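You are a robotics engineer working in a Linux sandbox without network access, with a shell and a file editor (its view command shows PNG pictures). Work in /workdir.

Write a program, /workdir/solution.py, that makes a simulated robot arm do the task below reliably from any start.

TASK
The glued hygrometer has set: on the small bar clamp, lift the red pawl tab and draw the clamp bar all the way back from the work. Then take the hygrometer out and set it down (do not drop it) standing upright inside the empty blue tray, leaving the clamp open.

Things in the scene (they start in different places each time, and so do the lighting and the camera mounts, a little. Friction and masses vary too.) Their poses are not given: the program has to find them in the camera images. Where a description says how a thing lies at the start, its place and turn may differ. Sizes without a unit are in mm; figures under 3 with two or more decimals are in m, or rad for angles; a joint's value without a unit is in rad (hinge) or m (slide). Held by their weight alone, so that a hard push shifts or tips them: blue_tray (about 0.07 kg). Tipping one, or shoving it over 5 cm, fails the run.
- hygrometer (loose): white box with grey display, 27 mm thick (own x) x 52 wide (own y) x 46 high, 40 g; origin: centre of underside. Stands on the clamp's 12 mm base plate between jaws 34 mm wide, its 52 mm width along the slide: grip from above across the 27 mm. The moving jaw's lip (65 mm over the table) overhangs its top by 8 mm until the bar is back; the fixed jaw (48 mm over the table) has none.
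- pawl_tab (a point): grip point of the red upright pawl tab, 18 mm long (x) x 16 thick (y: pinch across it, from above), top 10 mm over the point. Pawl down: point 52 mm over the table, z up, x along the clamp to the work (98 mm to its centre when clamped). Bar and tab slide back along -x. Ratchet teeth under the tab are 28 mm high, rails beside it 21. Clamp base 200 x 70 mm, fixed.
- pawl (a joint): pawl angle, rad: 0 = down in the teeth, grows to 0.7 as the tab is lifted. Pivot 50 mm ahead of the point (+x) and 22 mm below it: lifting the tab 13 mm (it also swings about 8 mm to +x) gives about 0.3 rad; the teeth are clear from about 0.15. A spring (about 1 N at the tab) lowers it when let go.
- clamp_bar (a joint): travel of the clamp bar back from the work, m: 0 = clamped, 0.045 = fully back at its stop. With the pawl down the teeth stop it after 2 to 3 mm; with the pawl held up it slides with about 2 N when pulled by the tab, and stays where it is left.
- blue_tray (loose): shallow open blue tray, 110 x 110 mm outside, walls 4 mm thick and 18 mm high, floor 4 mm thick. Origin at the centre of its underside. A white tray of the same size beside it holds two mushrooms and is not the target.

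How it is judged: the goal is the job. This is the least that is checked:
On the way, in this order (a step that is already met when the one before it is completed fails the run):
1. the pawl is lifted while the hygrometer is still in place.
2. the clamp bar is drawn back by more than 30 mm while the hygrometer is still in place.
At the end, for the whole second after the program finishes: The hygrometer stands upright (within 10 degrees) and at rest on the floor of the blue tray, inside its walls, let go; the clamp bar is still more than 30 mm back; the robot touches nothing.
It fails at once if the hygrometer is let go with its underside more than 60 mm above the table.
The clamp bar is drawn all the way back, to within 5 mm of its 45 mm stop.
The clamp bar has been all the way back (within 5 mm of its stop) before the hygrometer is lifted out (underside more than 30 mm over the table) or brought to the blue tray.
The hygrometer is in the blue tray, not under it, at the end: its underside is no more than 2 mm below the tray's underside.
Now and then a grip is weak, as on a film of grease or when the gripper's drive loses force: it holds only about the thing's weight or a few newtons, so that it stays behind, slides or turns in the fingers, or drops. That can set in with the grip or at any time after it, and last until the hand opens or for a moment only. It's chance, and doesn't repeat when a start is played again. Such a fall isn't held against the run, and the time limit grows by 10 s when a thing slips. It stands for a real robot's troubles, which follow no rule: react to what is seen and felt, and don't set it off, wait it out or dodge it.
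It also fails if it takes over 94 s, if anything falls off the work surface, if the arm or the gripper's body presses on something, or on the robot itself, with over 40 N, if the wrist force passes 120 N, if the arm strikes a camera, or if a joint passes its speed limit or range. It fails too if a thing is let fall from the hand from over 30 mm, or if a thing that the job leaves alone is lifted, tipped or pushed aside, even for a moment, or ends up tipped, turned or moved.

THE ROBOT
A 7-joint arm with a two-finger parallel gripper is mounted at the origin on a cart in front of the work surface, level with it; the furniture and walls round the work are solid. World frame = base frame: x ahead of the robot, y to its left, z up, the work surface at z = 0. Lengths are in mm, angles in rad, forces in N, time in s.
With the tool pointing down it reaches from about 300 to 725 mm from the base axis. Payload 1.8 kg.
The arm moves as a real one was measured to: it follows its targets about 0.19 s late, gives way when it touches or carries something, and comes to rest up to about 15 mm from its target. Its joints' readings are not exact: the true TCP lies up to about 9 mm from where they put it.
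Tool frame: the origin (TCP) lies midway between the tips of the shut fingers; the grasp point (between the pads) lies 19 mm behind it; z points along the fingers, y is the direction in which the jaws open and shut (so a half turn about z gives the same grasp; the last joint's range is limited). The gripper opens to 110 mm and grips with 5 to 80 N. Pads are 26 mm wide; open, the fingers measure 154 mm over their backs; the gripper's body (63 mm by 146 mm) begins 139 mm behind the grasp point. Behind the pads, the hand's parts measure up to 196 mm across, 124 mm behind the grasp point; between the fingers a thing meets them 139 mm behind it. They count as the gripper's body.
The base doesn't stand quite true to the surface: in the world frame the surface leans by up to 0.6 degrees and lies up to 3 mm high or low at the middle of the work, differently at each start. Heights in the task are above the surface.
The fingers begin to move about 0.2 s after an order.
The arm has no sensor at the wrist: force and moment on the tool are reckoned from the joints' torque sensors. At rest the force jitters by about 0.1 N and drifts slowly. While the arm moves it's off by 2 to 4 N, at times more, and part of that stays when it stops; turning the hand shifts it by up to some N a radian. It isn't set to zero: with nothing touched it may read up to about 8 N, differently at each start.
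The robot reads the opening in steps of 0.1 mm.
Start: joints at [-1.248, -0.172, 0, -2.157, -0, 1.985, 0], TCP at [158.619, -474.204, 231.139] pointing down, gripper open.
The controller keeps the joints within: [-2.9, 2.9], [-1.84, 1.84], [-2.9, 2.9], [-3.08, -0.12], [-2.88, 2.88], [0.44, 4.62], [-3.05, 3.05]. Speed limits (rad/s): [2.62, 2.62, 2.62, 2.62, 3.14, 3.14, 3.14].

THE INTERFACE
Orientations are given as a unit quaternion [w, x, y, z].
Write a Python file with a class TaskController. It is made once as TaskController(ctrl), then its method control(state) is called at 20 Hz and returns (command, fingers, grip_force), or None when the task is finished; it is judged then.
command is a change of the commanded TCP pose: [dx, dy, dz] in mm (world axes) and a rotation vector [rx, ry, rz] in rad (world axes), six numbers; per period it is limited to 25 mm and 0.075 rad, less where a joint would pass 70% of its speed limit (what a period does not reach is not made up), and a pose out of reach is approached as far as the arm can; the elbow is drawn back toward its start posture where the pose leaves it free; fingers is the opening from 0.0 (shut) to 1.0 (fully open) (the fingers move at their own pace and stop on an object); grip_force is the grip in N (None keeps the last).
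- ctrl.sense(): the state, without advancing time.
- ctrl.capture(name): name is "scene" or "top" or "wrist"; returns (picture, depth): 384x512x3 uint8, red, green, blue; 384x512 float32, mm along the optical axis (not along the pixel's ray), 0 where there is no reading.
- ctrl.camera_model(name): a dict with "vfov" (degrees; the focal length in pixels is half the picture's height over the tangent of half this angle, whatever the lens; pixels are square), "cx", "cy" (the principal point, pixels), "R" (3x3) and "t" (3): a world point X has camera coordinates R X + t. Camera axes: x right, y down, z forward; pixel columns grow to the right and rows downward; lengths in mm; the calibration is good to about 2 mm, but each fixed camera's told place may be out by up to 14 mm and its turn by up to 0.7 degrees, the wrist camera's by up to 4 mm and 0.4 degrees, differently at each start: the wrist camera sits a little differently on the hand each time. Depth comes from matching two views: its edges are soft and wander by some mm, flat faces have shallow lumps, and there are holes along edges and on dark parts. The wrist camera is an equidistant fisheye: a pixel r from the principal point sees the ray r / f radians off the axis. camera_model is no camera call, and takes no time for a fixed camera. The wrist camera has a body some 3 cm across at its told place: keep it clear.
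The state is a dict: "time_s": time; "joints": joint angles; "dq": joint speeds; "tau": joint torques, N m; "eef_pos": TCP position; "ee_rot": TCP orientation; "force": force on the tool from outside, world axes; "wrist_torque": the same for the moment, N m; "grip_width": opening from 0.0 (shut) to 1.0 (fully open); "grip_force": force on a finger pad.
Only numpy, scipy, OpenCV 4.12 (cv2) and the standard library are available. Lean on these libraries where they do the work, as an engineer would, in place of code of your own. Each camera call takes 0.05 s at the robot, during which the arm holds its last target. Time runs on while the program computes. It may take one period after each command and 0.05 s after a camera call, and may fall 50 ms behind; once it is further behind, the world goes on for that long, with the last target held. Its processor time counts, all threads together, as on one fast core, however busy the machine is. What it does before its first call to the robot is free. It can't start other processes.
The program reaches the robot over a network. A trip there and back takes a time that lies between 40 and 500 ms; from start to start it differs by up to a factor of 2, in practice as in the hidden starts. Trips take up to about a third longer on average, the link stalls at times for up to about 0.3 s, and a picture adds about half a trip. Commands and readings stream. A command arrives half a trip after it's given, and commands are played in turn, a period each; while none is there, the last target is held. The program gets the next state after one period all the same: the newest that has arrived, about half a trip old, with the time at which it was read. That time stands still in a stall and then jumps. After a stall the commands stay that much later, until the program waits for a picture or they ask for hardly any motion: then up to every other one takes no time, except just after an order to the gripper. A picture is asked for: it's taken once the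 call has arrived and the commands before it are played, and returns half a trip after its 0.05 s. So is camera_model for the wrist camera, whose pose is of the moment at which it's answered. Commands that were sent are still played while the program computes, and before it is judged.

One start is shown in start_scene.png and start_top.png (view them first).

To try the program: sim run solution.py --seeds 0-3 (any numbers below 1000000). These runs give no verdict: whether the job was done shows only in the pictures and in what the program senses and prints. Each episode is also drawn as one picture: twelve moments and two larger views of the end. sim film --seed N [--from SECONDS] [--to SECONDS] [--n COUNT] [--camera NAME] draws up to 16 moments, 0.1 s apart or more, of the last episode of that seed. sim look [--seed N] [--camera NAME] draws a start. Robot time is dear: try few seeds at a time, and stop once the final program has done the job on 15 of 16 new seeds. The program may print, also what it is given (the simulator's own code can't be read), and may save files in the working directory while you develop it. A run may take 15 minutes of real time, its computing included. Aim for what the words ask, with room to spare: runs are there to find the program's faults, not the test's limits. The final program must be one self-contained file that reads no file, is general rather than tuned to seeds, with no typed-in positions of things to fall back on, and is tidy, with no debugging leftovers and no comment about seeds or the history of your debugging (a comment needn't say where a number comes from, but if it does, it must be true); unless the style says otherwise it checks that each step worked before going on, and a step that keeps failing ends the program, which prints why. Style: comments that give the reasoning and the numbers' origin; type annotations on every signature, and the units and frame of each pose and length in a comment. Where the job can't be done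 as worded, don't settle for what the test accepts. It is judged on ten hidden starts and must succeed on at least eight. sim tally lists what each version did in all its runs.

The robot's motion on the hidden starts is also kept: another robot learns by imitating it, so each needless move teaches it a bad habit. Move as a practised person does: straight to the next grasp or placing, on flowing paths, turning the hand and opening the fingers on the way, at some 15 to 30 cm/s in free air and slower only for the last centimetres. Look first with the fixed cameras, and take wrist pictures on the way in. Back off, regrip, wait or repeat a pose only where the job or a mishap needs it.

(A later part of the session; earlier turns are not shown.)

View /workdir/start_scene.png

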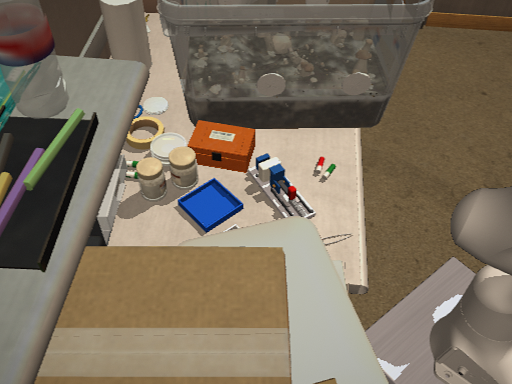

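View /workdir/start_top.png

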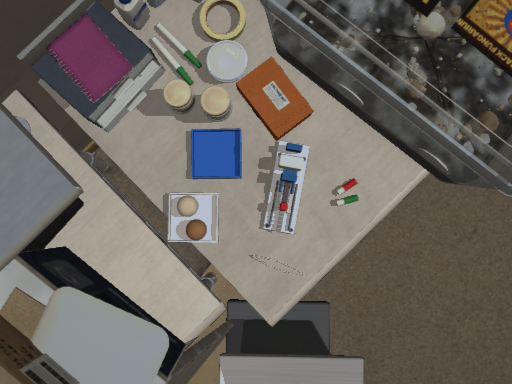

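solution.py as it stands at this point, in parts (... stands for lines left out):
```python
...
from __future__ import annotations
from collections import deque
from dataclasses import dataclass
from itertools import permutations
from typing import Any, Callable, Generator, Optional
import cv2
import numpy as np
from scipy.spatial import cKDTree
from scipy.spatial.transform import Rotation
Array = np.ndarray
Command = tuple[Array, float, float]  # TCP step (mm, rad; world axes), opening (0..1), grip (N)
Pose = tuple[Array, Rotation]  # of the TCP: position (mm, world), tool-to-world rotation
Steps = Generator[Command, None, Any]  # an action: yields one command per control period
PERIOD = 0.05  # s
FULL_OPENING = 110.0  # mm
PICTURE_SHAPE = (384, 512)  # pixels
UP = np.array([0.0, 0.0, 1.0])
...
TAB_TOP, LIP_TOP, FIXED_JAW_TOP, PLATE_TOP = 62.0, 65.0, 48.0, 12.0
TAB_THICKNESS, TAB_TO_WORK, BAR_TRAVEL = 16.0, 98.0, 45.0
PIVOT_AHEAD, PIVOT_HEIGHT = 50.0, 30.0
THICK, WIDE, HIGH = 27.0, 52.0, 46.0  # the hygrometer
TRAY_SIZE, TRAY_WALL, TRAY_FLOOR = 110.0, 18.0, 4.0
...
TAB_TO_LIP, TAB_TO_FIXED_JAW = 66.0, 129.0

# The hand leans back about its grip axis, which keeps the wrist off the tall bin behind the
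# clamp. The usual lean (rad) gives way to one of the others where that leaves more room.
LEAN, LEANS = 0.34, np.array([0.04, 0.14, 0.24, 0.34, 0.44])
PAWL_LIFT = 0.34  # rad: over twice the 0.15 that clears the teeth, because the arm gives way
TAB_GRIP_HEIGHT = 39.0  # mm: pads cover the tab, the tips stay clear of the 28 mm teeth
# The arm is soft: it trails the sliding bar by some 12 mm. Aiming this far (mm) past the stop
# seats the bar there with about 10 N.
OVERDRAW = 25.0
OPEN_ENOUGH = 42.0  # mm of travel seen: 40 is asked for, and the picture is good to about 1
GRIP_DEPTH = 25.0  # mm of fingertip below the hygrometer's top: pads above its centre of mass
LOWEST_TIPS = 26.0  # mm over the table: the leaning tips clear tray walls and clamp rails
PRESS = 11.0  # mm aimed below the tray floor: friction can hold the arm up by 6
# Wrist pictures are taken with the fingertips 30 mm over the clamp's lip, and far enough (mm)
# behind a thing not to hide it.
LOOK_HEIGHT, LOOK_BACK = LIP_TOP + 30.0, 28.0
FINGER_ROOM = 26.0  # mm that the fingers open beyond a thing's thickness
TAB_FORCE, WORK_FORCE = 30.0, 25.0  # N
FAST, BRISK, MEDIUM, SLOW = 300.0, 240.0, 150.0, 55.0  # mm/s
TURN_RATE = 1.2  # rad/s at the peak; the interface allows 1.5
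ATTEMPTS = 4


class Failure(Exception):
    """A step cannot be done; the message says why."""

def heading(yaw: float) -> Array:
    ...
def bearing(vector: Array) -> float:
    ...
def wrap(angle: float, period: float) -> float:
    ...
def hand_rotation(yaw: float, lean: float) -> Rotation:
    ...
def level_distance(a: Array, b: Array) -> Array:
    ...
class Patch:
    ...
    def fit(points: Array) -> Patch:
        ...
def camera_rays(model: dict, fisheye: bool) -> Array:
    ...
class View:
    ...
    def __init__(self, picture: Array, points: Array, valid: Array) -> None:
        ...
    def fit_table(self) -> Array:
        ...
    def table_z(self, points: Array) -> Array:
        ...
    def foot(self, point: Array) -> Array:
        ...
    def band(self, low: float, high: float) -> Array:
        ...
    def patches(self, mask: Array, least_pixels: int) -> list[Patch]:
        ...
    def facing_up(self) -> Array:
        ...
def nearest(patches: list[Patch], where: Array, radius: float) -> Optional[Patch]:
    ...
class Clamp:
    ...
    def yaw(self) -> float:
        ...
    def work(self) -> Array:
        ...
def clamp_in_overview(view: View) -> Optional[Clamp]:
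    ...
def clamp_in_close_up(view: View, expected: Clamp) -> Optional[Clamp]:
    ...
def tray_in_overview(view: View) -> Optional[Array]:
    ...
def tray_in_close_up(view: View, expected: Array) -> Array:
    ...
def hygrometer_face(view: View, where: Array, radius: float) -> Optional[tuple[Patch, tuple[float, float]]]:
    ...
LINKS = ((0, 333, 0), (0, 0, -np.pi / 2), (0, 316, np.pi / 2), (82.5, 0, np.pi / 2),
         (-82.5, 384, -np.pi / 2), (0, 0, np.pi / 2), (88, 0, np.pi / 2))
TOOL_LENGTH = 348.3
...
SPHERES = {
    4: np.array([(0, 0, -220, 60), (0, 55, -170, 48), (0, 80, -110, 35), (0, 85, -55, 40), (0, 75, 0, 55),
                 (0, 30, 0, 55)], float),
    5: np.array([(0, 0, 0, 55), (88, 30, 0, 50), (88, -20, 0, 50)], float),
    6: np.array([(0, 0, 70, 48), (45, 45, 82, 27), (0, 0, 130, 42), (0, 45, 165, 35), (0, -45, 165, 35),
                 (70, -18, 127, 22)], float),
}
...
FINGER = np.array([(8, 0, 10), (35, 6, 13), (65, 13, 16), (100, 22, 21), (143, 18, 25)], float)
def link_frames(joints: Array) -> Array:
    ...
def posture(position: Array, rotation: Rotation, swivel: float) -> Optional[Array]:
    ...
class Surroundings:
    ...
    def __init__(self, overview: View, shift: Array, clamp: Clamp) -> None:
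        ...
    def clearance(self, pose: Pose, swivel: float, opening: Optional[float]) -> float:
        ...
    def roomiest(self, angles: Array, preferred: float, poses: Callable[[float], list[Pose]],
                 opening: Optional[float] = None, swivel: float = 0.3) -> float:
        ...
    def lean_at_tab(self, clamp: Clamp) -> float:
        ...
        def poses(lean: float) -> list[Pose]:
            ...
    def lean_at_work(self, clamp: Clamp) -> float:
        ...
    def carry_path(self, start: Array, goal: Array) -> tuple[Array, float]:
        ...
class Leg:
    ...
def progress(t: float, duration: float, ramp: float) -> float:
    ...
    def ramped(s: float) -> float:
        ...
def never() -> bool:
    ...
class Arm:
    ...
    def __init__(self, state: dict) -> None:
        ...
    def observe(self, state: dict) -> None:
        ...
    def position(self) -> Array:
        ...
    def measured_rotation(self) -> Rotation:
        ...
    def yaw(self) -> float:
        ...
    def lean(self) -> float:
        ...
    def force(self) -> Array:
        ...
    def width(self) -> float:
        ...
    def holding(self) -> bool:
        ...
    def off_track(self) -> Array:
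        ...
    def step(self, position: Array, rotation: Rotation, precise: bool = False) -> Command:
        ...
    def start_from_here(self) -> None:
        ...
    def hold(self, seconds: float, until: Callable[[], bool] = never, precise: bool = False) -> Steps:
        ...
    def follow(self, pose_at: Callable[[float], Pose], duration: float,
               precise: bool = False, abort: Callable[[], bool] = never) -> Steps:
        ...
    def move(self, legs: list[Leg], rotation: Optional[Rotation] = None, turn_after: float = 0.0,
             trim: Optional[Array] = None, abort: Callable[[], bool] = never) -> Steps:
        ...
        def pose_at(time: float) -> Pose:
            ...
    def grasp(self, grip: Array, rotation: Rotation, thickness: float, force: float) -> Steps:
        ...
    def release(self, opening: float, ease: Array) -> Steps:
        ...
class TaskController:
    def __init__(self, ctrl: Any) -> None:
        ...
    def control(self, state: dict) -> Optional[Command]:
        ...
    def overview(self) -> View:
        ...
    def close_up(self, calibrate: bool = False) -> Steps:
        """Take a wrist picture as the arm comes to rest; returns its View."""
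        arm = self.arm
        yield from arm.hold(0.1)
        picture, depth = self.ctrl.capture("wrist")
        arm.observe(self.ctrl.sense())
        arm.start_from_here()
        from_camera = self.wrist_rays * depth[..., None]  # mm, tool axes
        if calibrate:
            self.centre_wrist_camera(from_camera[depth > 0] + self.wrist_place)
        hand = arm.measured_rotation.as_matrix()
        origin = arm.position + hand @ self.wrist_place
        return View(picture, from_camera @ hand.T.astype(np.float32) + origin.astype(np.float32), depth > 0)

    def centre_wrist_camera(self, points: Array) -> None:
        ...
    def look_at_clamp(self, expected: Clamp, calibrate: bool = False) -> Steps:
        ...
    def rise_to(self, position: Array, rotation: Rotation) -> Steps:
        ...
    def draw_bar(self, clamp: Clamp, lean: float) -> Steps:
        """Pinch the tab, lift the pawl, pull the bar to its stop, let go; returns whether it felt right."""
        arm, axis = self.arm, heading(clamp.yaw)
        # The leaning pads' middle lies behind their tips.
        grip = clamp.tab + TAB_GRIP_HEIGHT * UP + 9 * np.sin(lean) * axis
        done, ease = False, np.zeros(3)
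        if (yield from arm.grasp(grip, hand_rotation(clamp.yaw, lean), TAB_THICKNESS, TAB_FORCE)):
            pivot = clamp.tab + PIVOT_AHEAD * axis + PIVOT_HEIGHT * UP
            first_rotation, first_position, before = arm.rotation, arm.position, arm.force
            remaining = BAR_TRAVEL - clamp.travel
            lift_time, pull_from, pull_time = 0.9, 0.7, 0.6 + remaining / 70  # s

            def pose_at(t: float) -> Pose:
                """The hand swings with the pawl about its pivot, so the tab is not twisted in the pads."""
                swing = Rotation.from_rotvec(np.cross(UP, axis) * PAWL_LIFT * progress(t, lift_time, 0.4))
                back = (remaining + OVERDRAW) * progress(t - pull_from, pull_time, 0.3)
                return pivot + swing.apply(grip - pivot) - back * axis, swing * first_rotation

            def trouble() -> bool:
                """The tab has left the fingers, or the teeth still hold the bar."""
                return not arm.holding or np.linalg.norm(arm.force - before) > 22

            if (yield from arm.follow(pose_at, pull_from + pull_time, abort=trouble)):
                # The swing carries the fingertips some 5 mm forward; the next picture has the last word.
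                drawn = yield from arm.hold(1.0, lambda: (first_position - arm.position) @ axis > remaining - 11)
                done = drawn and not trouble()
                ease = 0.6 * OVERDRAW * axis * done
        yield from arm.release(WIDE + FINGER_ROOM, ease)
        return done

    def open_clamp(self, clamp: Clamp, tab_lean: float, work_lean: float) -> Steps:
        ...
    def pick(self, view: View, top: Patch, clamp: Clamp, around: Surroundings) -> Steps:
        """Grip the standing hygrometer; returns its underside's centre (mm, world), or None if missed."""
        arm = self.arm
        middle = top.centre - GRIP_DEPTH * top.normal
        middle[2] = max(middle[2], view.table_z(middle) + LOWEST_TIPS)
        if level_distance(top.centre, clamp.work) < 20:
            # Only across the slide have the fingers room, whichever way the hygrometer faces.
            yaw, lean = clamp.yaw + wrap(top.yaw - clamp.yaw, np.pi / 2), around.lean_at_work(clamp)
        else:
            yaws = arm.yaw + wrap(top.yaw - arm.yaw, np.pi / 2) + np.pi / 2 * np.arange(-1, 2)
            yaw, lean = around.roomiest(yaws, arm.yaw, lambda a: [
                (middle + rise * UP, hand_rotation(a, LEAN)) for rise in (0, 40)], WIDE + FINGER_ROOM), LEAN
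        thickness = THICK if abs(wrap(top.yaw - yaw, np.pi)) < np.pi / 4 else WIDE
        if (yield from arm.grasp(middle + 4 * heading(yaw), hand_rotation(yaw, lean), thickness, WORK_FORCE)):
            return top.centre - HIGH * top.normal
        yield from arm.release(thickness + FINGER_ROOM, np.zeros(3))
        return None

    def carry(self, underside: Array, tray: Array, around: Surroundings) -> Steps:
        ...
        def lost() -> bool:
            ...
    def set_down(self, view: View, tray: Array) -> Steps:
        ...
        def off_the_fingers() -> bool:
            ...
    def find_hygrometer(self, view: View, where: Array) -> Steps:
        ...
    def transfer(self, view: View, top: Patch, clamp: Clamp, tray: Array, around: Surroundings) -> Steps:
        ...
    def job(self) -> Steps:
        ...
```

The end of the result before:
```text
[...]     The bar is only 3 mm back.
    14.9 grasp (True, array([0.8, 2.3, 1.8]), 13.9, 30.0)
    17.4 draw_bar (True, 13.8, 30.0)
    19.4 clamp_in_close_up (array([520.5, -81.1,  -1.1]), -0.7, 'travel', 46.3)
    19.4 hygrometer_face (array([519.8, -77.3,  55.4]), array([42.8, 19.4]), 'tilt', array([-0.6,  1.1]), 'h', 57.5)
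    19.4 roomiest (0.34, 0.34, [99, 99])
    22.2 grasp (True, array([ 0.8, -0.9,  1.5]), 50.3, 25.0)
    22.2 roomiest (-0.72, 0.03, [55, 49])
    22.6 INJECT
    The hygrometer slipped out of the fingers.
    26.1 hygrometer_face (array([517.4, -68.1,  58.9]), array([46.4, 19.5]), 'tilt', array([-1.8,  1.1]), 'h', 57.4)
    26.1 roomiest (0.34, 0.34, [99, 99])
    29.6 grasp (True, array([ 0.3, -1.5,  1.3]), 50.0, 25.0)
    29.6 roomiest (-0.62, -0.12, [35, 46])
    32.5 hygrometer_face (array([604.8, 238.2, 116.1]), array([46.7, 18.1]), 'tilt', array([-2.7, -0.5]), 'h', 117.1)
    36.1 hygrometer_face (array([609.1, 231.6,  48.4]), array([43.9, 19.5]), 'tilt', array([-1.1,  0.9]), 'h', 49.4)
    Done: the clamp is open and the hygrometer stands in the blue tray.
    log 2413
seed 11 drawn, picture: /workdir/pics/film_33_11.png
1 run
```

```bash
cd /workdir; python3 - <<'E'
s=open('solution.py').read()
def rep(a,b):
    global s
    assert s.count(a)==1,a
    s=s.replace(a,b)
rep("        yield from arm.hold(0.1)\n","        yield from arm.hold(0.15)  # most of the arm's lag; the call's own trip covers the rest\n")
rep("""        # The leaning pads' middle lies behind their tips.
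        grip = clamp.tab + TAB_GRIP_HEIGHT * UP + 9 * np.sin(lean) * axis""","""        grip = clamp.tab + TAB_GRIP_HEIGHT * UP + 5 * np.sin(lean) * axis  # leaning pads lie behind their tips""")
rep("middle + 4 * heading(yaw)","middle + 2 * heading(yaw)")
open('solution.py','w').write(s)
E
sed -n 395,800p solution.py; awk 'length>120' solution.py; python3 -m pyflakes solution.py
```

```text
            distance = cKDTree(path[:, :2]).query(low[:, :2])[0]
            # Load and fingers fill a cone, 50 mm in radius at the bottom; pass 15 mm over things.
            needed = low[:, 2] + 15 - 2.5 * np.maximum(distance - 50, 0)
            z = float(needed.max(initial=goal[2] + 50))
            options.append((z + 0.4 * abs(bow), bow, z))
        _, bow, z = min(options)
        return bow * side, z


# ---------------------------------------------------------------- moving

@dataclass
class Leg:
    """One stroke of a move; strokes that overlap in time blend into a flowing path."""
    to: Array  # TCP, mm, world
    speed: float  # mm/s
    overlap: float = 0.0  # s by which it starts before the previous stroke ends
    bow: Array | float = 0.0  # mm, world: offset from the straight line at half way


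def progress(t: float, duration: float, ramp: float) -> float:
    """Share of a stroke done at time `t`: steady speed between two cosine ramps (all in s)."""
    def ramped(s: float) -> float:
        s = max(s, 0.0)
        return s - ramp / 2 if s > ramp else s / 2 - ramp / (2 * np.pi) * np.sin(np.pi * s / ramp)
    return (ramped(t) - ramped(t - duration + ramp)) / (duration - ramp)


def never() -> bool:
    return False


class Arm:
    """Turns wanted TCP poses into the interface's steps."""

    def __init__(self, state: dict) -> None:
        self.state = state
        self.forces: deque[Array] = deque([state["force"]], maxlen=5)
        self.wanted = self.position  # mm, world: where the TCP should be
        self.trim = np.zeros(3)  # mm, world: added to that to overcome joint friction
        self.commanded = self.position  # mm, world: the sum of all steps sent
        self.rotation = self.measured_rotation  # commanded, tool to world
        # The wanted path of the last 1.1 s, which covers the arm's lag, a network trip and a stall.
        self.trail: deque[Array] = deque([self.wanted] * 2, maxlen=22)
        self.opening, self.grip = FULL_OPENING, TAB_FORCE  # mm, N
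        self.thickness = 0.0  # mm: of the thing last gripped

    def observe(self, state: dict) -> None:
        self.state = state
        self.forces.append(state["force"])

    @property
    def position(self) -> Array:
        """Measured TCP, mm, world."""
        return np.array(self.state["eef_pos"], float)

    @property
    def measured_rotation(self) -> Rotation:
        """Tool to world."""
        return Rotation.from_quat(np.roll(self.state["ee_rot"], -1))

    @property
    def yaw(self) -> float:
        """Commanded direction of the hand's camera side, rad, world."""
        return bearing(self.rotation.apply([1, 0, 0]))

    @property
    def lean(self) -> float:
        """Commanded lean of the hand, rad."""
        return float(np.arcsin(self.rotation.apply([1, 0, 0])[2]))

    @property
    def force(self) -> Array:
        """N, world axes, with an unknown offset. A median, since closing fingers set it ringing."""
        return np.median(self.forces, axis=0)

    @property
    def width(self) -> float:
        """Measured finger opening, mm."""
        return self.state["grip_width"] * FULL_OPENING

    @property
    def holding(self) -> bool:
        """Whether the gripped thing is still there; without it the fingers shut."""
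        return self.width > 0.4 * self.thickness

    def off_track(self) -> Array:
        """From the TCP to the recent wanted path (mm, world): the error that delay cannot explain.

        Level part only: going down, the arm ends within about 2 mm of its target by itself.
        """
        trail = np.array(self.trail)
        starts, spans = trail[:-1], np.diff(trail, axis=0)
        share = np.sum((self.position - starts) * spans, axis=1) / (np.sum(spans * spans, axis=1) + 1e-9)
        errors = starts + np.clip(share, 0, 1)[:, None] * spans - self.position
        return errors[np.argmin(np.linalg.norm(errors, axis=1))] * [1, 1, 0]

    def step(self, position: Array, rotation: Rotation, precise: bool = False) -> Command:
        """The command for a wanted TCP pose (mm, world); `precise` also works off the path error."""
        if precise:  # a gain of 1 /s is stable with the loop's delay of up to 0.8 s
            self.trim = np.clip(self.trim + 1.0 * PERIOD * np.clip(self.off_track(), -6, 6), -15, 15)
        self.wanted = position
        self.trail.append(position)
        shift, turn = position + self.trim - self.commanded, (rotation * self.rotation.inv()).as_rotvec()
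        self.commanded, self.rotation = self.commanded + shift, rotation
        return np.r_[shift, turn], self.opening / FULL_OPENING, self.grip

    def start_from_here(self) -> None:
        """Take the place where the arm came to rest as wanted, without moving it."""
        self.wanted = self.position
        self.trim = self.commanded - self.wanted
        self.trail.extend([self.wanted] * self.trail.maxlen)

    def hold(self, seconds: float, until: Callable[[], bool] = never, precise: bool = False) -> Steps:
        """Stay for at most `seconds`; returns whether `until` came true."""
        for _ in range(round(seconds / PERIOD)):
            if until():
                return True
            yield self.step(self.wanted, self.rotation, precise)
        return until()

    def follow(self, pose_at: Callable[[float], Pose], duration: float,
               precise: bool = False, abort: Callable[[], bool] = never) -> Steps:
        """Follow TCP poses (mm, world) given over time (s); returns False if `abort` braked it."""
        t, rate, braking = 0.0, 1.0, False
        while t < duration and rate > 0.1:
            braking = braking or abort()
            rate -= 0.2 * braking
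            t += rate * PERIOD
            yield self.step(*pose_at(min(t, duration)), precise)
        return not braking

    def move(self, legs: list[Leg], rotation: Optional[Rotation] = None, turn_after: float = 0.0,
             trim: Optional[Array] = None, abort: Callable[[], bool] = never) -> Steps:
        """Move along `legs`, turning to `rotation` from `turn_after` s on; returns False if aborted.

        A move that must end exactly gives the `trim` (mm, world) it expects to need, and feedback
        does the rest. Other moves let the trim fade, since friction acts another way at the far end.
        """
        start, first_rotation = self.wanted, self.rotation
        trim_change, faded = (0.0 if trim is None else trim) - self.trim, 0.0
        turn = np.zeros(3) if rotation is None else (rotation * first_rotation.inv()).as_rotvec()
        strokes, corner, end = [], start, 0.0
        for leg in legs:
            length = float(np.linalg.norm(leg.to - corner) + np.linalg.norm(leg.bow))
            ramp = 0.25 + 0.3 * min(leg.speed, 2 * length) / FAST  # s: about 1 m/s^2 at most
            begin, duration = max(end - leg.overlap, 0.0), max(length / leg.speed, ramp) + ramp
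            strokes.append((leg.to - corner, leg.bow, begin, duration, ramp))
            corner, end = leg.to, max(end, begin + duration)
        turning = end - turn_after
        stretch = max(1.0, np.linalg.norm(turn) / (0.75 * turning * TURN_RATE))

        def pose_at(time: float) -> Pose:
            nonlocal faded
            t, position = time / stretch, start
            for shift, bow, begin, duration, ramp in strokes:
                share = progress(t - begin, duration, ramp)
                position = position + share * shift + 4 * share * (1 - share) * bow
            share = progress(t, 0.6 * end, 0.3 * end)
            self.trim, faded = self.trim + (share - faded) * trim_change, share
            share = progress(t - turn_after, turning, turning / 4)
            return position, Rotation.from_rotvec(share * turn) * first_rotation

        return (yield from self.follow(pose_at, end * stretch, trim is not None, abort))

    def grasp(self, grip: Array, rotation: Rotation, thickness: float, force: float) -> Steps:
        """Come down on a TCP pose (mm, world) and pinch; returns whether `thickness` mm are held."""
        self.thickness, self.opening = thickness, thickness + FINGER_ROOM
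        ahead = heading(bearing(rotation.apply([1, 0, 0])))
        if (rotation * self.rotation.inv()).magnitude() > 0.25 or level_distance(grip, self.wanted) > 70:
            yield from self.move([Leg(np.r_[(grip - LOOK_BACK * ahead)[:2], self.wanted[2]], BRISK)], rotation)
        before = self.force
        legs = [Leg(grip + 32 * UP - 5 * ahead, MEDIUM), Leg(grip, SLOW, overlap=0.45)]
        # Coming down and forward, friction stops the arm some 4 mm short.
        if not (yield from self.move(legs, rotation, trim=4 * ahead, abort=lambda: self.force[2] - before[2] > 10)):
            return False
        # Readings are late and the fingers start late: on track and 10 mm short is as good as there.
        if not (yield from self.hold(3.0, lambda: np.linalg.norm(self.off_track()) < 3.5
                                     and np.linalg.norm(grip - self.position) < 10, precise=True)):
            return False
        self.opening, self.grip = 0.0, force
        yield from self.hold(1.6, lambda: self.width < thickness + 2)
        yield from self.hold(PERIOD)  # empty fingers are well past that width one reading later
        return abs(self.width - thickness) < 7  # the pads yield by 2 mm

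    def release(self, opening: float, ease: Array) -> Steps:
        """Open to `opening` mm while taking back `ease` (mm, world) of pressure, so the arm won't spring."""
        self.opening = opening
        start = self.wanted
        yield from self.follow(lambda t: (start + ease * progress(t, 0.3, 0.15), self.rotation), 0.3)


# ---------------------------------------------------------------- the job

class TaskController:
    def __init__(self, ctrl: Any) -> None:
        self.ctrl = ctrl
        self.arm = Arm(ctrl.sense())
        # The wrist camera's rays and place (mm) in the tool frame, read while the arm stands still.
        model, hand = ctrl.camera_model("wrist"), self.arm.measured_rotation.as_matrix()
        self.wrist_rays = (camera_rays(model, fisheye=True) @ (model["R"] @ hand)).astype(np.float32)
        self.wrist_place = (-model["t"] @ model["R"] - self.arm.position) @ hand
        self.steps = self.job()

    def control(self, state: dict) -> Optional[Command]:
        self.arm.observe(state)
        try:
            return next(self.steps, None)
        except Failure as reason:
            print(f"Stopped: {reason}")
            return None

    def overview(self) -> View:
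        picture, depth = self.ctrl.capture("top")
        model = self.ctrl.camera_model("top")
        points = (camera_rays(model, fisheye=False) * depth[..., None] - model["t"]) @ model["R"]
        return View(picture, points, depth > 0)

    def close_up(self, calibrate: bool = False) -> Steps:
        """Take a wrist picture as the arm comes to rest; returns its View."""
        arm = self.arm
        yield from arm.hold(0.15)  # most of the arm's lag; the call's own trip covers the rest
        picture, depth = self.ctrl.capture("wrist")
        arm.observe(self.ctrl.sense())
        arm.start_from_here()
        from_camera = self.wrist_rays * depth[..., None]  # mm, tool axes
        if calibrate:
            self.centre_wrist_camera(from_camera[depth > 0] + self.wrist_place)
        hand = arm.measured_rotation.as_matrix()
        origin = arm.position + hand @ self.wrist_place
        return View(picture, from_camera @ hand.T.astype(np.float32) + origin.astype(np.float32), depth > 0)

    def centre_wrist_camera(self, points: Array) -> None:
        """Remove the mount's sideways error: the open pads (mm, tool frame) lie evenly about y = 0."""
        x, y, z = points.T
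        pads = (np.abs(x) < 7) & (z > -80) & (z < -25) & (np.abs(np.abs(y) - self.arm.width / 2) < 7)
        left, right = y[pads & (y < 0)], y[pads & (y > 0)]
        if min(len(left), len(right)) > 50:
            self.wrist_place[1] -= (np.median(left) + np.median(right)) / 2

    def look_at_clamp(self, expected: Clamp, calibrate: bool = False) -> Steps:
        """Returns a close-up and the clamp measured in it."""
        for _ in range(ATTEMPTS):
            view = yield from self.close_up(calibrate)
            clamp = clamp_in_close_up(view, expected)
            if clamp is not None:
                return view, clamp
            yield from self.arm.move([Leg(self.arm.wanted + 10 * UP - 15 * heading(expected.yaw), MEDIUM)])
        raise Failure("the wrist camera does not find the clamp's jaws")

    def rise_to(self, position: Array, rotation: Rotation) -> Steps:
        """Draw the open fingers up off a thing and carry on to a TCP pose (mm, world)."""
        up = Leg(np.r_[self.arm.wanted[:2], max(position[2], self.arm.wanted[2])], MEDIUM)
        yield from self.arm.move([up, Leg(position, BRISK, overlap=0.45)], rotation, turn_after=0.15)

    def draw_bar(self, clamp: Clamp, lean: float) -> Steps:
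        """Pinch the tab, lift the pawl, pull the bar to its stop, let go; returns whether it felt right."""
        arm, axis = self.arm, heading(clamp.yaw)
        grip = clamp.tab + TAB_GRIP_HEIGHT * UP + 5 * np.sin(lean) * axis  # leaning pads lie behind their tips
        done, ease = False, np.zeros(3)
        if (yield from arm.grasp(grip, hand_rotation(clamp.yaw, lean), TAB_THICKNESS, TAB_FORCE)):
            pivot = clamp.tab + PIVOT_AHEAD * axis + PIVOT_HEIGHT * UP
            first_rotation, first_position, before = arm.rotation, arm.position, arm.force
            remaining = BAR_TRAVEL - clamp.travel
            lift_time, pull_from, pull_time = 0.9, 0.7, 0.6 + remaining / 70  # s

            def pose_at(t: float) -> Pose:
                """The hand swings with the pawl about its pivot, so the tab is not twisted in the pads."""
                swing = Rotation.from_rotvec(np.cross(UP, axis) * PAWL_LIFT * progress(t, lift_time, 0.4))
                back = (remaining + OVERDRAW) * progress(t - pull_from, pull_time, 0.3)
                return pivot + swing.apply(grip - pivot) - back * axis, swing * first_rotation

            def trouble() -> bool:
                """The tab has left the fingers, or the teeth still hold the bar."""
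                return not arm.holding or np.linalg.norm(arm.force - before) > 22

            if (yield from arm.follow(pose_at, pull_from + pull_time, abort=trouble)):
                # The swing carries the fingertips some 5 mm forward; the next picture has the last word.
                drawn = yield from arm.hold(1.0, lambda: (first_position - arm.position) @ axis > remaining - 11)
                done = drawn and not trouble()
                ease = 0.6 * OVERDRAW * axis * done
        yield from arm.release(WIDE + FINGER_ROOM, ease)
        return done

    def open_clamp(self, clamp: Clamp, tab_lean: float, work_lean: float) -> Steps:
        """Draw the bar until a picture shows it at its stop; returns that picture and the clamp."""
        for _ in range(ATTEMPTS):
            done = yield from self.draw_bar(clamp, tab_lean)
            next_grip, lean = (clamp.work, work_lean) if done else (clamp.tab, tab_lean)
            over = next_grip + LOOK_HEIGHT * UP - LOOK_BACK * heading(clamp.yaw)
            yield from self.rise_to(over, hand_rotation(clamp.yaw, lean))
            view, clamp = yield from self.look_at_clamp(clamp)
            if clamp.travel > OPEN_ENOUGH:
                return view, clamp
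            print(f"The bar is only {max(clamp.travel, 0):.0f} mm back.")
        raise Failure("the clamp bar does not come back to its stop")

    def pick(self, view: View, top: Patch, clamp: Clamp, around: Surroundings) -> Steps:
        """Grip the standing hygrometer; returns its underside's centre (mm, world), or None if missed."""
        arm = self.arm
        middle = top.centre - GRIP_DEPTH * top.normal
        middle[2] = max(middle[2], view.table_z(middle) + LOWEST_TIPS)
        if level_distance(top.centre, clamp.work) < 20:
            # Only across the slide have the fingers room, whichever way the hygrometer faces.
            yaw, lean = clamp.yaw + wrap(top.yaw - clamp.yaw, np.pi / 2), around.lean_at_work(clamp)
        else:
            yaws = arm.yaw + wrap(top.yaw - arm.yaw, np.pi / 2) + np.pi / 2 * np.arange(-1, 2)
            yaw, lean = around.roomiest(yaws, arm.yaw, lambda a: [
                (middle + rise * UP, hand_rotation(a, LEAN)) for rise in (0, 40)], WIDE + FINGER_ROOM), LEAN
        thickness = THICK if abs(wrap(top.yaw - yaw, np.pi)) < np.pi / 4 else WIDE
        if (yield from arm.grasp(middle + 2 * heading(yaw), hand_rotation(yaw, lean), thickness, WORK_FORCE)):
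            return top.centre - HIGH * top.normal
        yield from arm.release(thickness + FINGER_ROOM, np.zeros(3))
        return None

    def carry(self, underside: Array, tray: Array, around: Surroundings) -> Steps:
        """Carry the load from `underside` to over `tray` (mm, world).

        Returns None, or, if it fell, the last TCP position (mm, world) and yaw at which it was held.
        """
        arm = self.arm
        offset = arm.wanted - underside
        bow, z = around.carry_path(underside, tray)
        over, down = np.r_[tray[:2], z + offset[2]], tray + (TRAY_FLOOR + offset[2]) * UP
        # The furniture beside the trays leaves the forearm room only for some directions of lean.
        yaw = around.roomiest(arm.yaw + np.arange(-3, 10) * 0.25, arm.yaw, lambda a: [
            (position, hand_rotation(a, arm.lean)) for position in (over, down)], arm.width + 20)
        last_held = arm.position, arm.yaw

        def lost() -> bool:
            nonlocal last_held
            if arm.holding:
                last_held = arm.position, bearing(arm.measured_rotation.apply([1, 0, 0]))
            return not arm.holding

        # Lift a little backwards: away from the fixed jaw, towards which friction makes the hand drift.
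        lifted = np.r_[arm.wanted[:2], over[2]] - 14 * heading(arm.yaw)
        legs = [Leg(lifted, MEDIUM), Leg(over, BRISK, overlap=0.4, bow=bow)]
        clear_time = (z - underside[2]) / MEDIUM + 0.15  # s until it is out from between the jaws
        if (yield from arm.move(legs, hand_rotation(yaw, arm.lean), turn_after=clear_time, abort=lost)):
            return None
        return last_held

    def set_down(self, view: View, tray: Array) -> Steps:
        """Stand the held hygrometer in the middle of `tray` (mm, world) and let go."""
        arm = self.arm
        seen = hygrometer_face(view, arm.position, 30)
        if seen is None:  # trust the grip: an earlier touch will still be felt
            underside, upright = arm.position - (HIGH - GRIP_DEPTH) * UP, Rotation.identity()
        else:  # it may have slid, or turned about the grip axis
            underside = seen[0].centre - HIGH * seen[0].normal
            grip_axis = arm.rotation.apply([0, 1, 0])
            tilt = float(np.arcsin(np.cross(seen[0].normal, UP) @ grip_axis))
            upright = Rotation.from_rotvec(grip_axis * (tilt if abs(tilt) > 0.1 else 0.0))
        down = tray + TRAY_FLOOR * UP + upright.apply(arm.position - underside)
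        before = arm.force

        def off_the_fingers() -> bool:
            """The floor pushes back, or the load has slipped out."""
            return arm.force[2] - before[2] > 5 or not arm.holding

        legs = [Leg(down + 16 * UP, MEDIUM), Leg(down - PRESS * UP, 0.8 * SLOW, overlap=0.35)]
        yield from arm.move(legs, upright * arm.rotation, trim=np.zeros(3), abort=off_the_fingers)
        if not (yield from arm.hold(1.5, lambda: off_the_fingers() or arm.position[2] < down[2] + 2.5)):
            raise Failure("the arm is held up above the tray floor")
        yield from arm.release(arm.thickness + 18, 0.5 * PRESS * UP)

    def find_hygrometer(self, view: View, where: Array) -> Steps:
        """Returns a close-up and the top of the standing hygrometer, last known near `where` (mm, world)."""
        arm = self.arm
        for attempt in range(3):
            if attempt:  # the fingers may hide some of it: look again from further back
                yield from arm.move([Leg(arm.wanted + 10 * UP - 25 * heading(arm.yaw), MEDIUM)])
                view = yield from self.close_up()
            seen = hygrometer_face(view, where, 150)
            if seen is not None and seen[1] == (WIDE, THICK):
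                return view, seen[0]
        raise Failure("the hygrometer is not to be seen" if seen is None else
                      "the hygrometer has fallen over, and this program cannot stand it up")

    def transfer(self, view: View, top: Patch, clamp: Clamp, tray: Array, around: Surroundings) -> Steps:
        """One try at moving the hygrometer to `tray`; returns where it should be now (mm, world).

        Ends with the hand open, above and behind that place, ready for a picture.
        """
        arm = self.arm
        where, height = view.foot(top.centre), LOOK_HEIGHT
        underside = yield from self.pick(view, top, clamp, around)
        yaw = arm.yaw
        if underside is not None:
            fell = yield from self.carry(underside, tray, around)
            if fell is None:
                view = yield from self.close_up()
                where, yaw = tray_in_close_up(view, tray), arm.yaw
            if fell is None and arm.holding:
                yield from self.set_down(view, where)
            else:
                print("The hygrometer slipped out of the fingers.")
                if fell is not None:
                    where, yaw = view.foot(fell[0]), fell[1]
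                arm.opening = WIDE + FINGER_ROOM
                height = max(height, arm.wanted[2] - where[2] + 20)  # it may stand on what it was carried over
        yield from self.rise_to(where + height * UP - LOOK_BACK * heading(yaw), hand_rotation(yaw, arm.lean))
        return where

    def job(self) -> Steps:
```

```bash
cd /workdir; python3 - <<'E'
s=open('solution.py').read()
def rep(a,b):
    global s
    assert s.count(a)==1,a
    s=s.replace(a,b)
rep('''            """The floor pushes back, or the load has slipped out."""
            return arm.force[2] - before[2] > 5 or not arm.holding
''','''            """The load has slipped out, or the floor pushes back (higher up, that is only force drift)."""
            return not arm.holding or (arm.force[2] - before[2] > 5 and arm.position[2] < down[2] + GRIP_DEPTH)
''')
rep("TURN_RATE = 1.2  # rad/s at the peak; the interface allows 1.5","TURN_RATE = 1.1  # rad/s at the peak: keeps the joints under the interface's 70% of their limits")
rep("""# The arm is soft: it trails the sliding bar by some 12 mm. Aiming this far (mm) past the stop
# seats the bar there with about 10 N.""","""# The arm is soft: pulling the bar, it stays some 12 mm short of its target. Aiming this far (mm)
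# past the stop seats the bar there with about 10 N.""")
rep('''            yaw, lean = around.roomiest(yaws, arm.yaw, lambda a: [
                (middle + rise * UP, hand_rotation(a, LEAN)) for rise in (0, 40)], WIDE + FINGER_ROOM), LEAN
''','''            lean = LEAN
            yaw = around.roomiest(yaws, arm.yaw, lambda a: [
                (middle + rise * UP, hand_rotation(a, lean)) for rise in (0, 40)], WIDE + FINGER_ROOM)
''')
open('solution.py','w').write(s)
E
sim run solution.py --seeds 100-107
```

```text
seed 100: ran (23.03 s, 0.1 s of it while the program computed)
  peaks (forces smoothed over 0.04 s; joint_speed as a share of its limit): {'wrist_N': 9.21, 'joint_speed': 0.49}
  printed:
    Done: the clamp is open and the hygrometer stands in the blue tray.
seed 101: ran (19.46 s, 0.05 s of it while the program computed)
  peaks (forces smoothed over 0.04 s; joint_speed as a share of its limit): {'wrist_N': 7.66, 'joint_speed': 0.38}
  printed:
    Done: the clamp is open and the hygrometer stands in the blue tray.
seed 102: ran (21.23 s, 0.11 s of it while the program computed)
  peaks (forces smoothed over 0.04 s; joint_speed as a share of its limit): {'wrist_N': 10.91, 'joint_speed': 0.36}
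  printed:
    Done: the clamp is open and the hygrometer stands in the blue tray.
seed 103: ran (18.67 s, 0.1 s of it while the program computed)
  peaks (forces smoothed over 0.04 s; joint_speed as a share of its limit): {'wrist_N': 11.2, 'joint_speed': 0.43}
  printed:
    Done: the clamp is open and the hygrometer stands in the blue tray.
seed 104: ran (20.84 s)
  peaks (forces smoothed over 0.04 s; joint_speed as a share of its limit): {'wrist_N': 9.31, 'joint_speed': 0.5}
  printed:
    Done: the clamp is open and the hygrometer stands in the blue tray.
seed 105: ran (19.56 s, 0.05 s of it while the program computed)
  peaks (forces smoothed over 0.04 s; joint_speed as a share of its limit): {'wrist_N': 11.81, 'joint_speed': 0.39}
  printed:
    Done: the clamp is open and the hygrometer stands in the blue tray.
seed 106: ran (19.74 s, 0.05 s of it while the program computed)
  peaks (forces smoothed over 0.04 s; joint_speed as a share of its limit): {'wrist_N': 9.54, 'joint_speed': 0.41}
  printed:
    Done: the clamp is open and the hygrometer stands in the blue tray.
seed 107: ran (18.73 s)
  peaks (forces smoothed over 0.04 s; joint_speed as a share of its limit): {'wrist_N': 10.63, 'joint_speed': 0.37}
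  printed:
    Done: the clamp is open and the hygrometer stands in the blue tray.
seed 100 drawn, picture: /workdir/pics/film_41_100.png
seed 101 drawn, picture: /workdir/pics/film_41_101.png
seed 102 drawn, picture: /workdir/pics/film_41_102.png
seed 103 drawn, picture: /workdir/pics/film_41_103.png
seed 104 drawn, picture: /workdir/pics/film_41_104.png
seed 105 drawn, picture: /workdir/pics/film_41_105.png
seed 106 drawn, picture: /workdir/pics/film_41_106.png
seed 107 drawn, picture: /workdir/pics/film_41_107.png
8 run
```

```bash
cd /workdir; cat > ends.py <<'E'
import sys,glob,cv2,numpy as np
r=[]
for s in sys.argv[1:]:
    f=max(glob.glob(f'pics/film_*_{s}.png'),key=lambda x:int(x.split('_')[1])); im=cv2.imread(f)[675:]
    a=np.hstack([im[90:330,190:470],im[60:300,740:1050]]); a=cv2.resize(a,None,fx=1.35,fy=1.35); cv2.putText(a,s,(2,20),0,.7,(0,255,255),2); r.append(a)
cv2.imwrite('a.png',np.vstack([np.hstack(r[i:i+2]) for i in range(0,len(r),2)]))
E
python3 ends.py $(seq 100 107)
```

View /workdir/a.png

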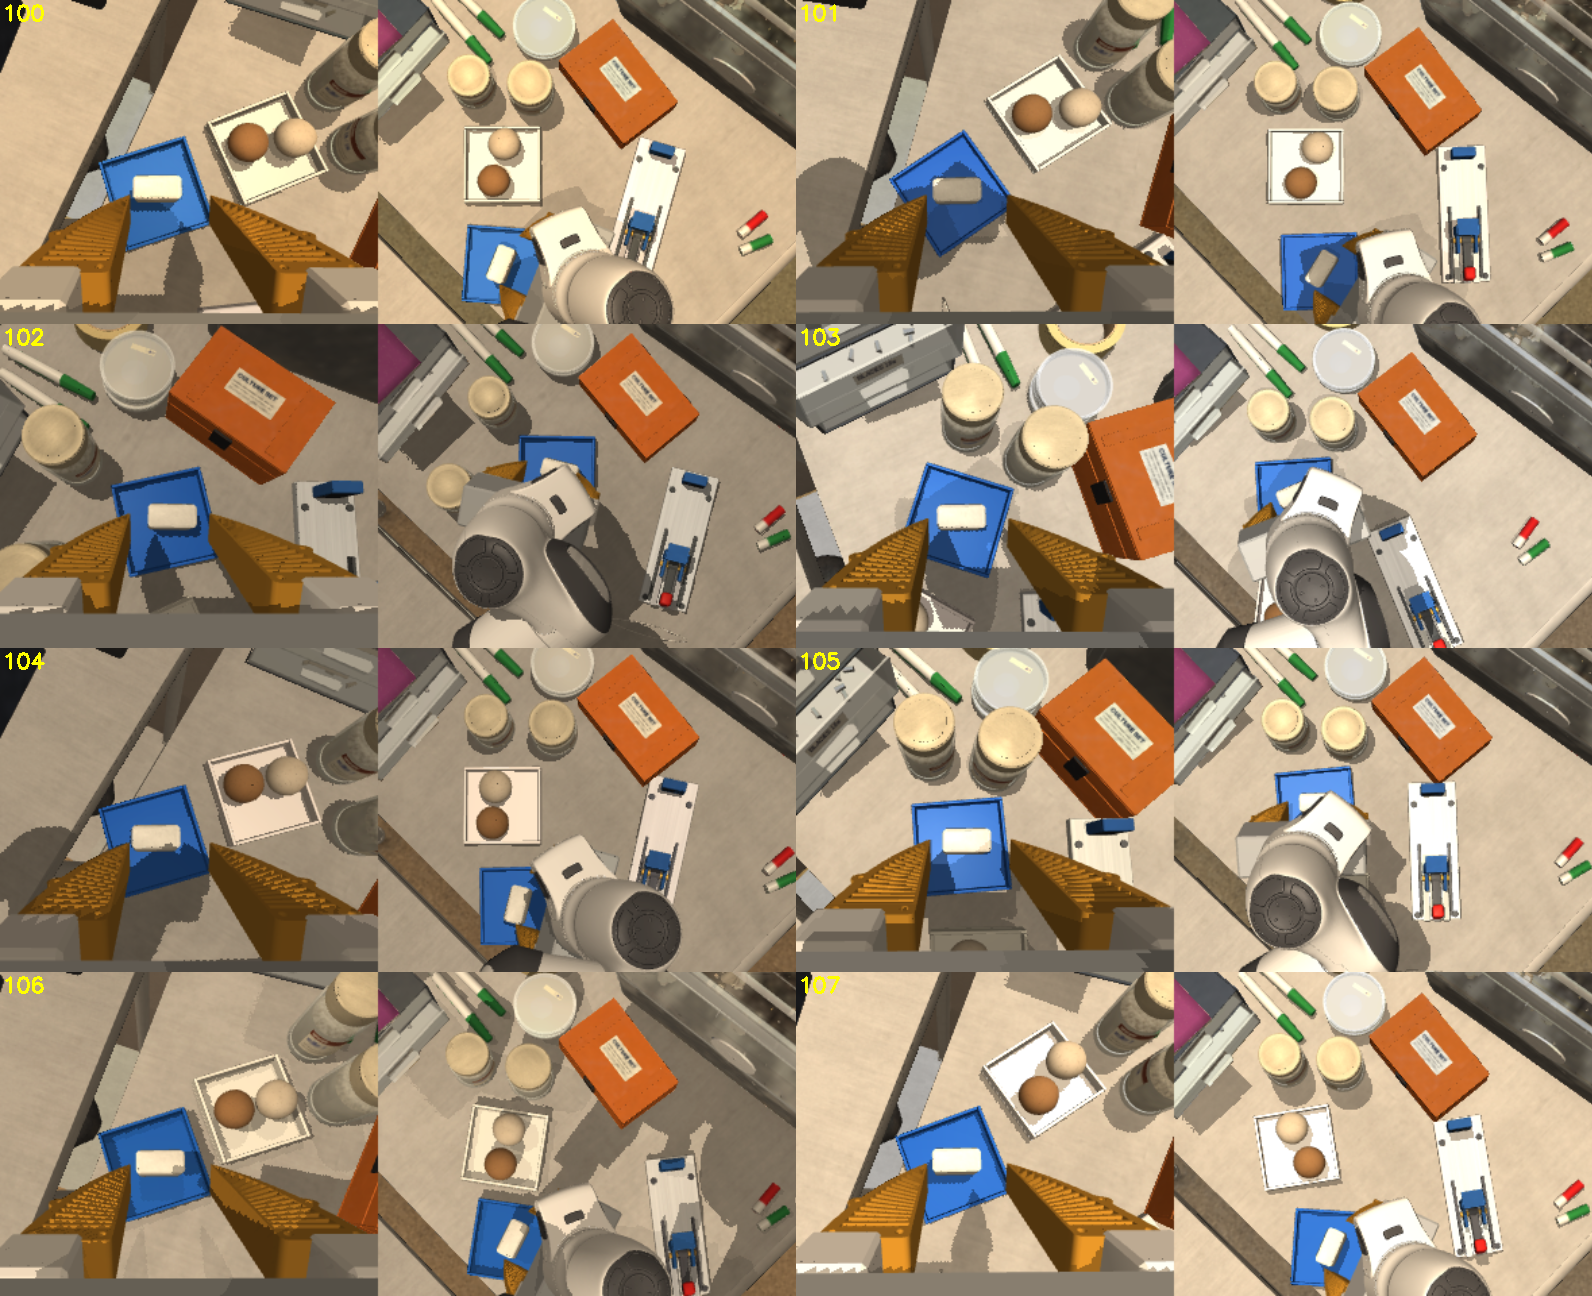

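```bash
cd /workdir; sim run solution.py --seeds 108-115 | grep -v drawn; python3 ends.py $(seq 108 115)
```

View /workdir/a.png

```text
seed 108: ran (19.32 s, 0.05 s of it while the program computed)
  peaks (forces smoothed over 0.04 s; joint_speed as a share of its limit): {'wrist_N': 15.44, 'joint_speed': 0.39}
  printed:
    Done: the clamp is open and the hygrometer stands in the blue tray.
seed 109: ran (20.05 s)
  peaks (forces smoothed over 0.04 s; joint_speed as a share of its limit): {'wrist_N': 13.59, 'joint_speed': 0.47}
  printed:
    Done: the clamp is open and the hygrometer stands in the blue tray.
seed 110: ran (21.42 s)
  peaks (forces smoothed over 0.04 s; joint_speed as a share of its limit): {'wrist_N': 8.86, 'joint_speed': 0.42}
  printed:
    Done: the clamp is open and the hygrometer stands in the blue tray.
seed 111: ran (20.49 s, 0.1 s of it while the program computed)
  peaks (forces smoothed over 0.04 s; joint_speed as a share of its limit): {'wrist_N': 12.77, 'joint_speed': 0.44}
  printed:
    Done: the clamp is open and the hygrometer stands in the blue tray.
seed 112: ran (22.03 s, 0.1 s of it while the program computed)
  peaks (forces smoothed over 0.04 s; joint_speed as a share of its limit): {'wrist_N': 12.05, 'joint_speed': 0.4}
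  printed:
    Done: the clamp is open and the hygrometer stands in the blue tray.
seed 113: ran (24.77 s, 0.1 s of it while the program computed)
  peaks (forces smoothed over 0.04 s; joint_speed as a share of its limit): {'wrist_N': 13.79, 'joint_speed': 0.38}
  printed:
    The hygrometer slipped out of the fingers.
    Done: the clamp is open and the hygrometer stands in the blue tray.
seed 114: ran (19.42 s, 0.1 s of it while the program computed)
  peaks (forces smoothed over 0.04 s; joint_speed as a share of its limit): {'wrist_N': 10.25, 'joint_speed': 0.46}
  printed:
    Done: the clamp is open and the hygrometer stands in the blue tray.
seed 115: ran (19.8 s, 0.11 s of it while the program computed)
  peaks (forces smoothed over 0.04 s; joint_speed as a share of its limit): {'wrist_N': 7.34, 'joint_speed': 0.37}
  printed:
    Done: the clamp is open and the hygrometer stands in the blue tray.
8 run
```

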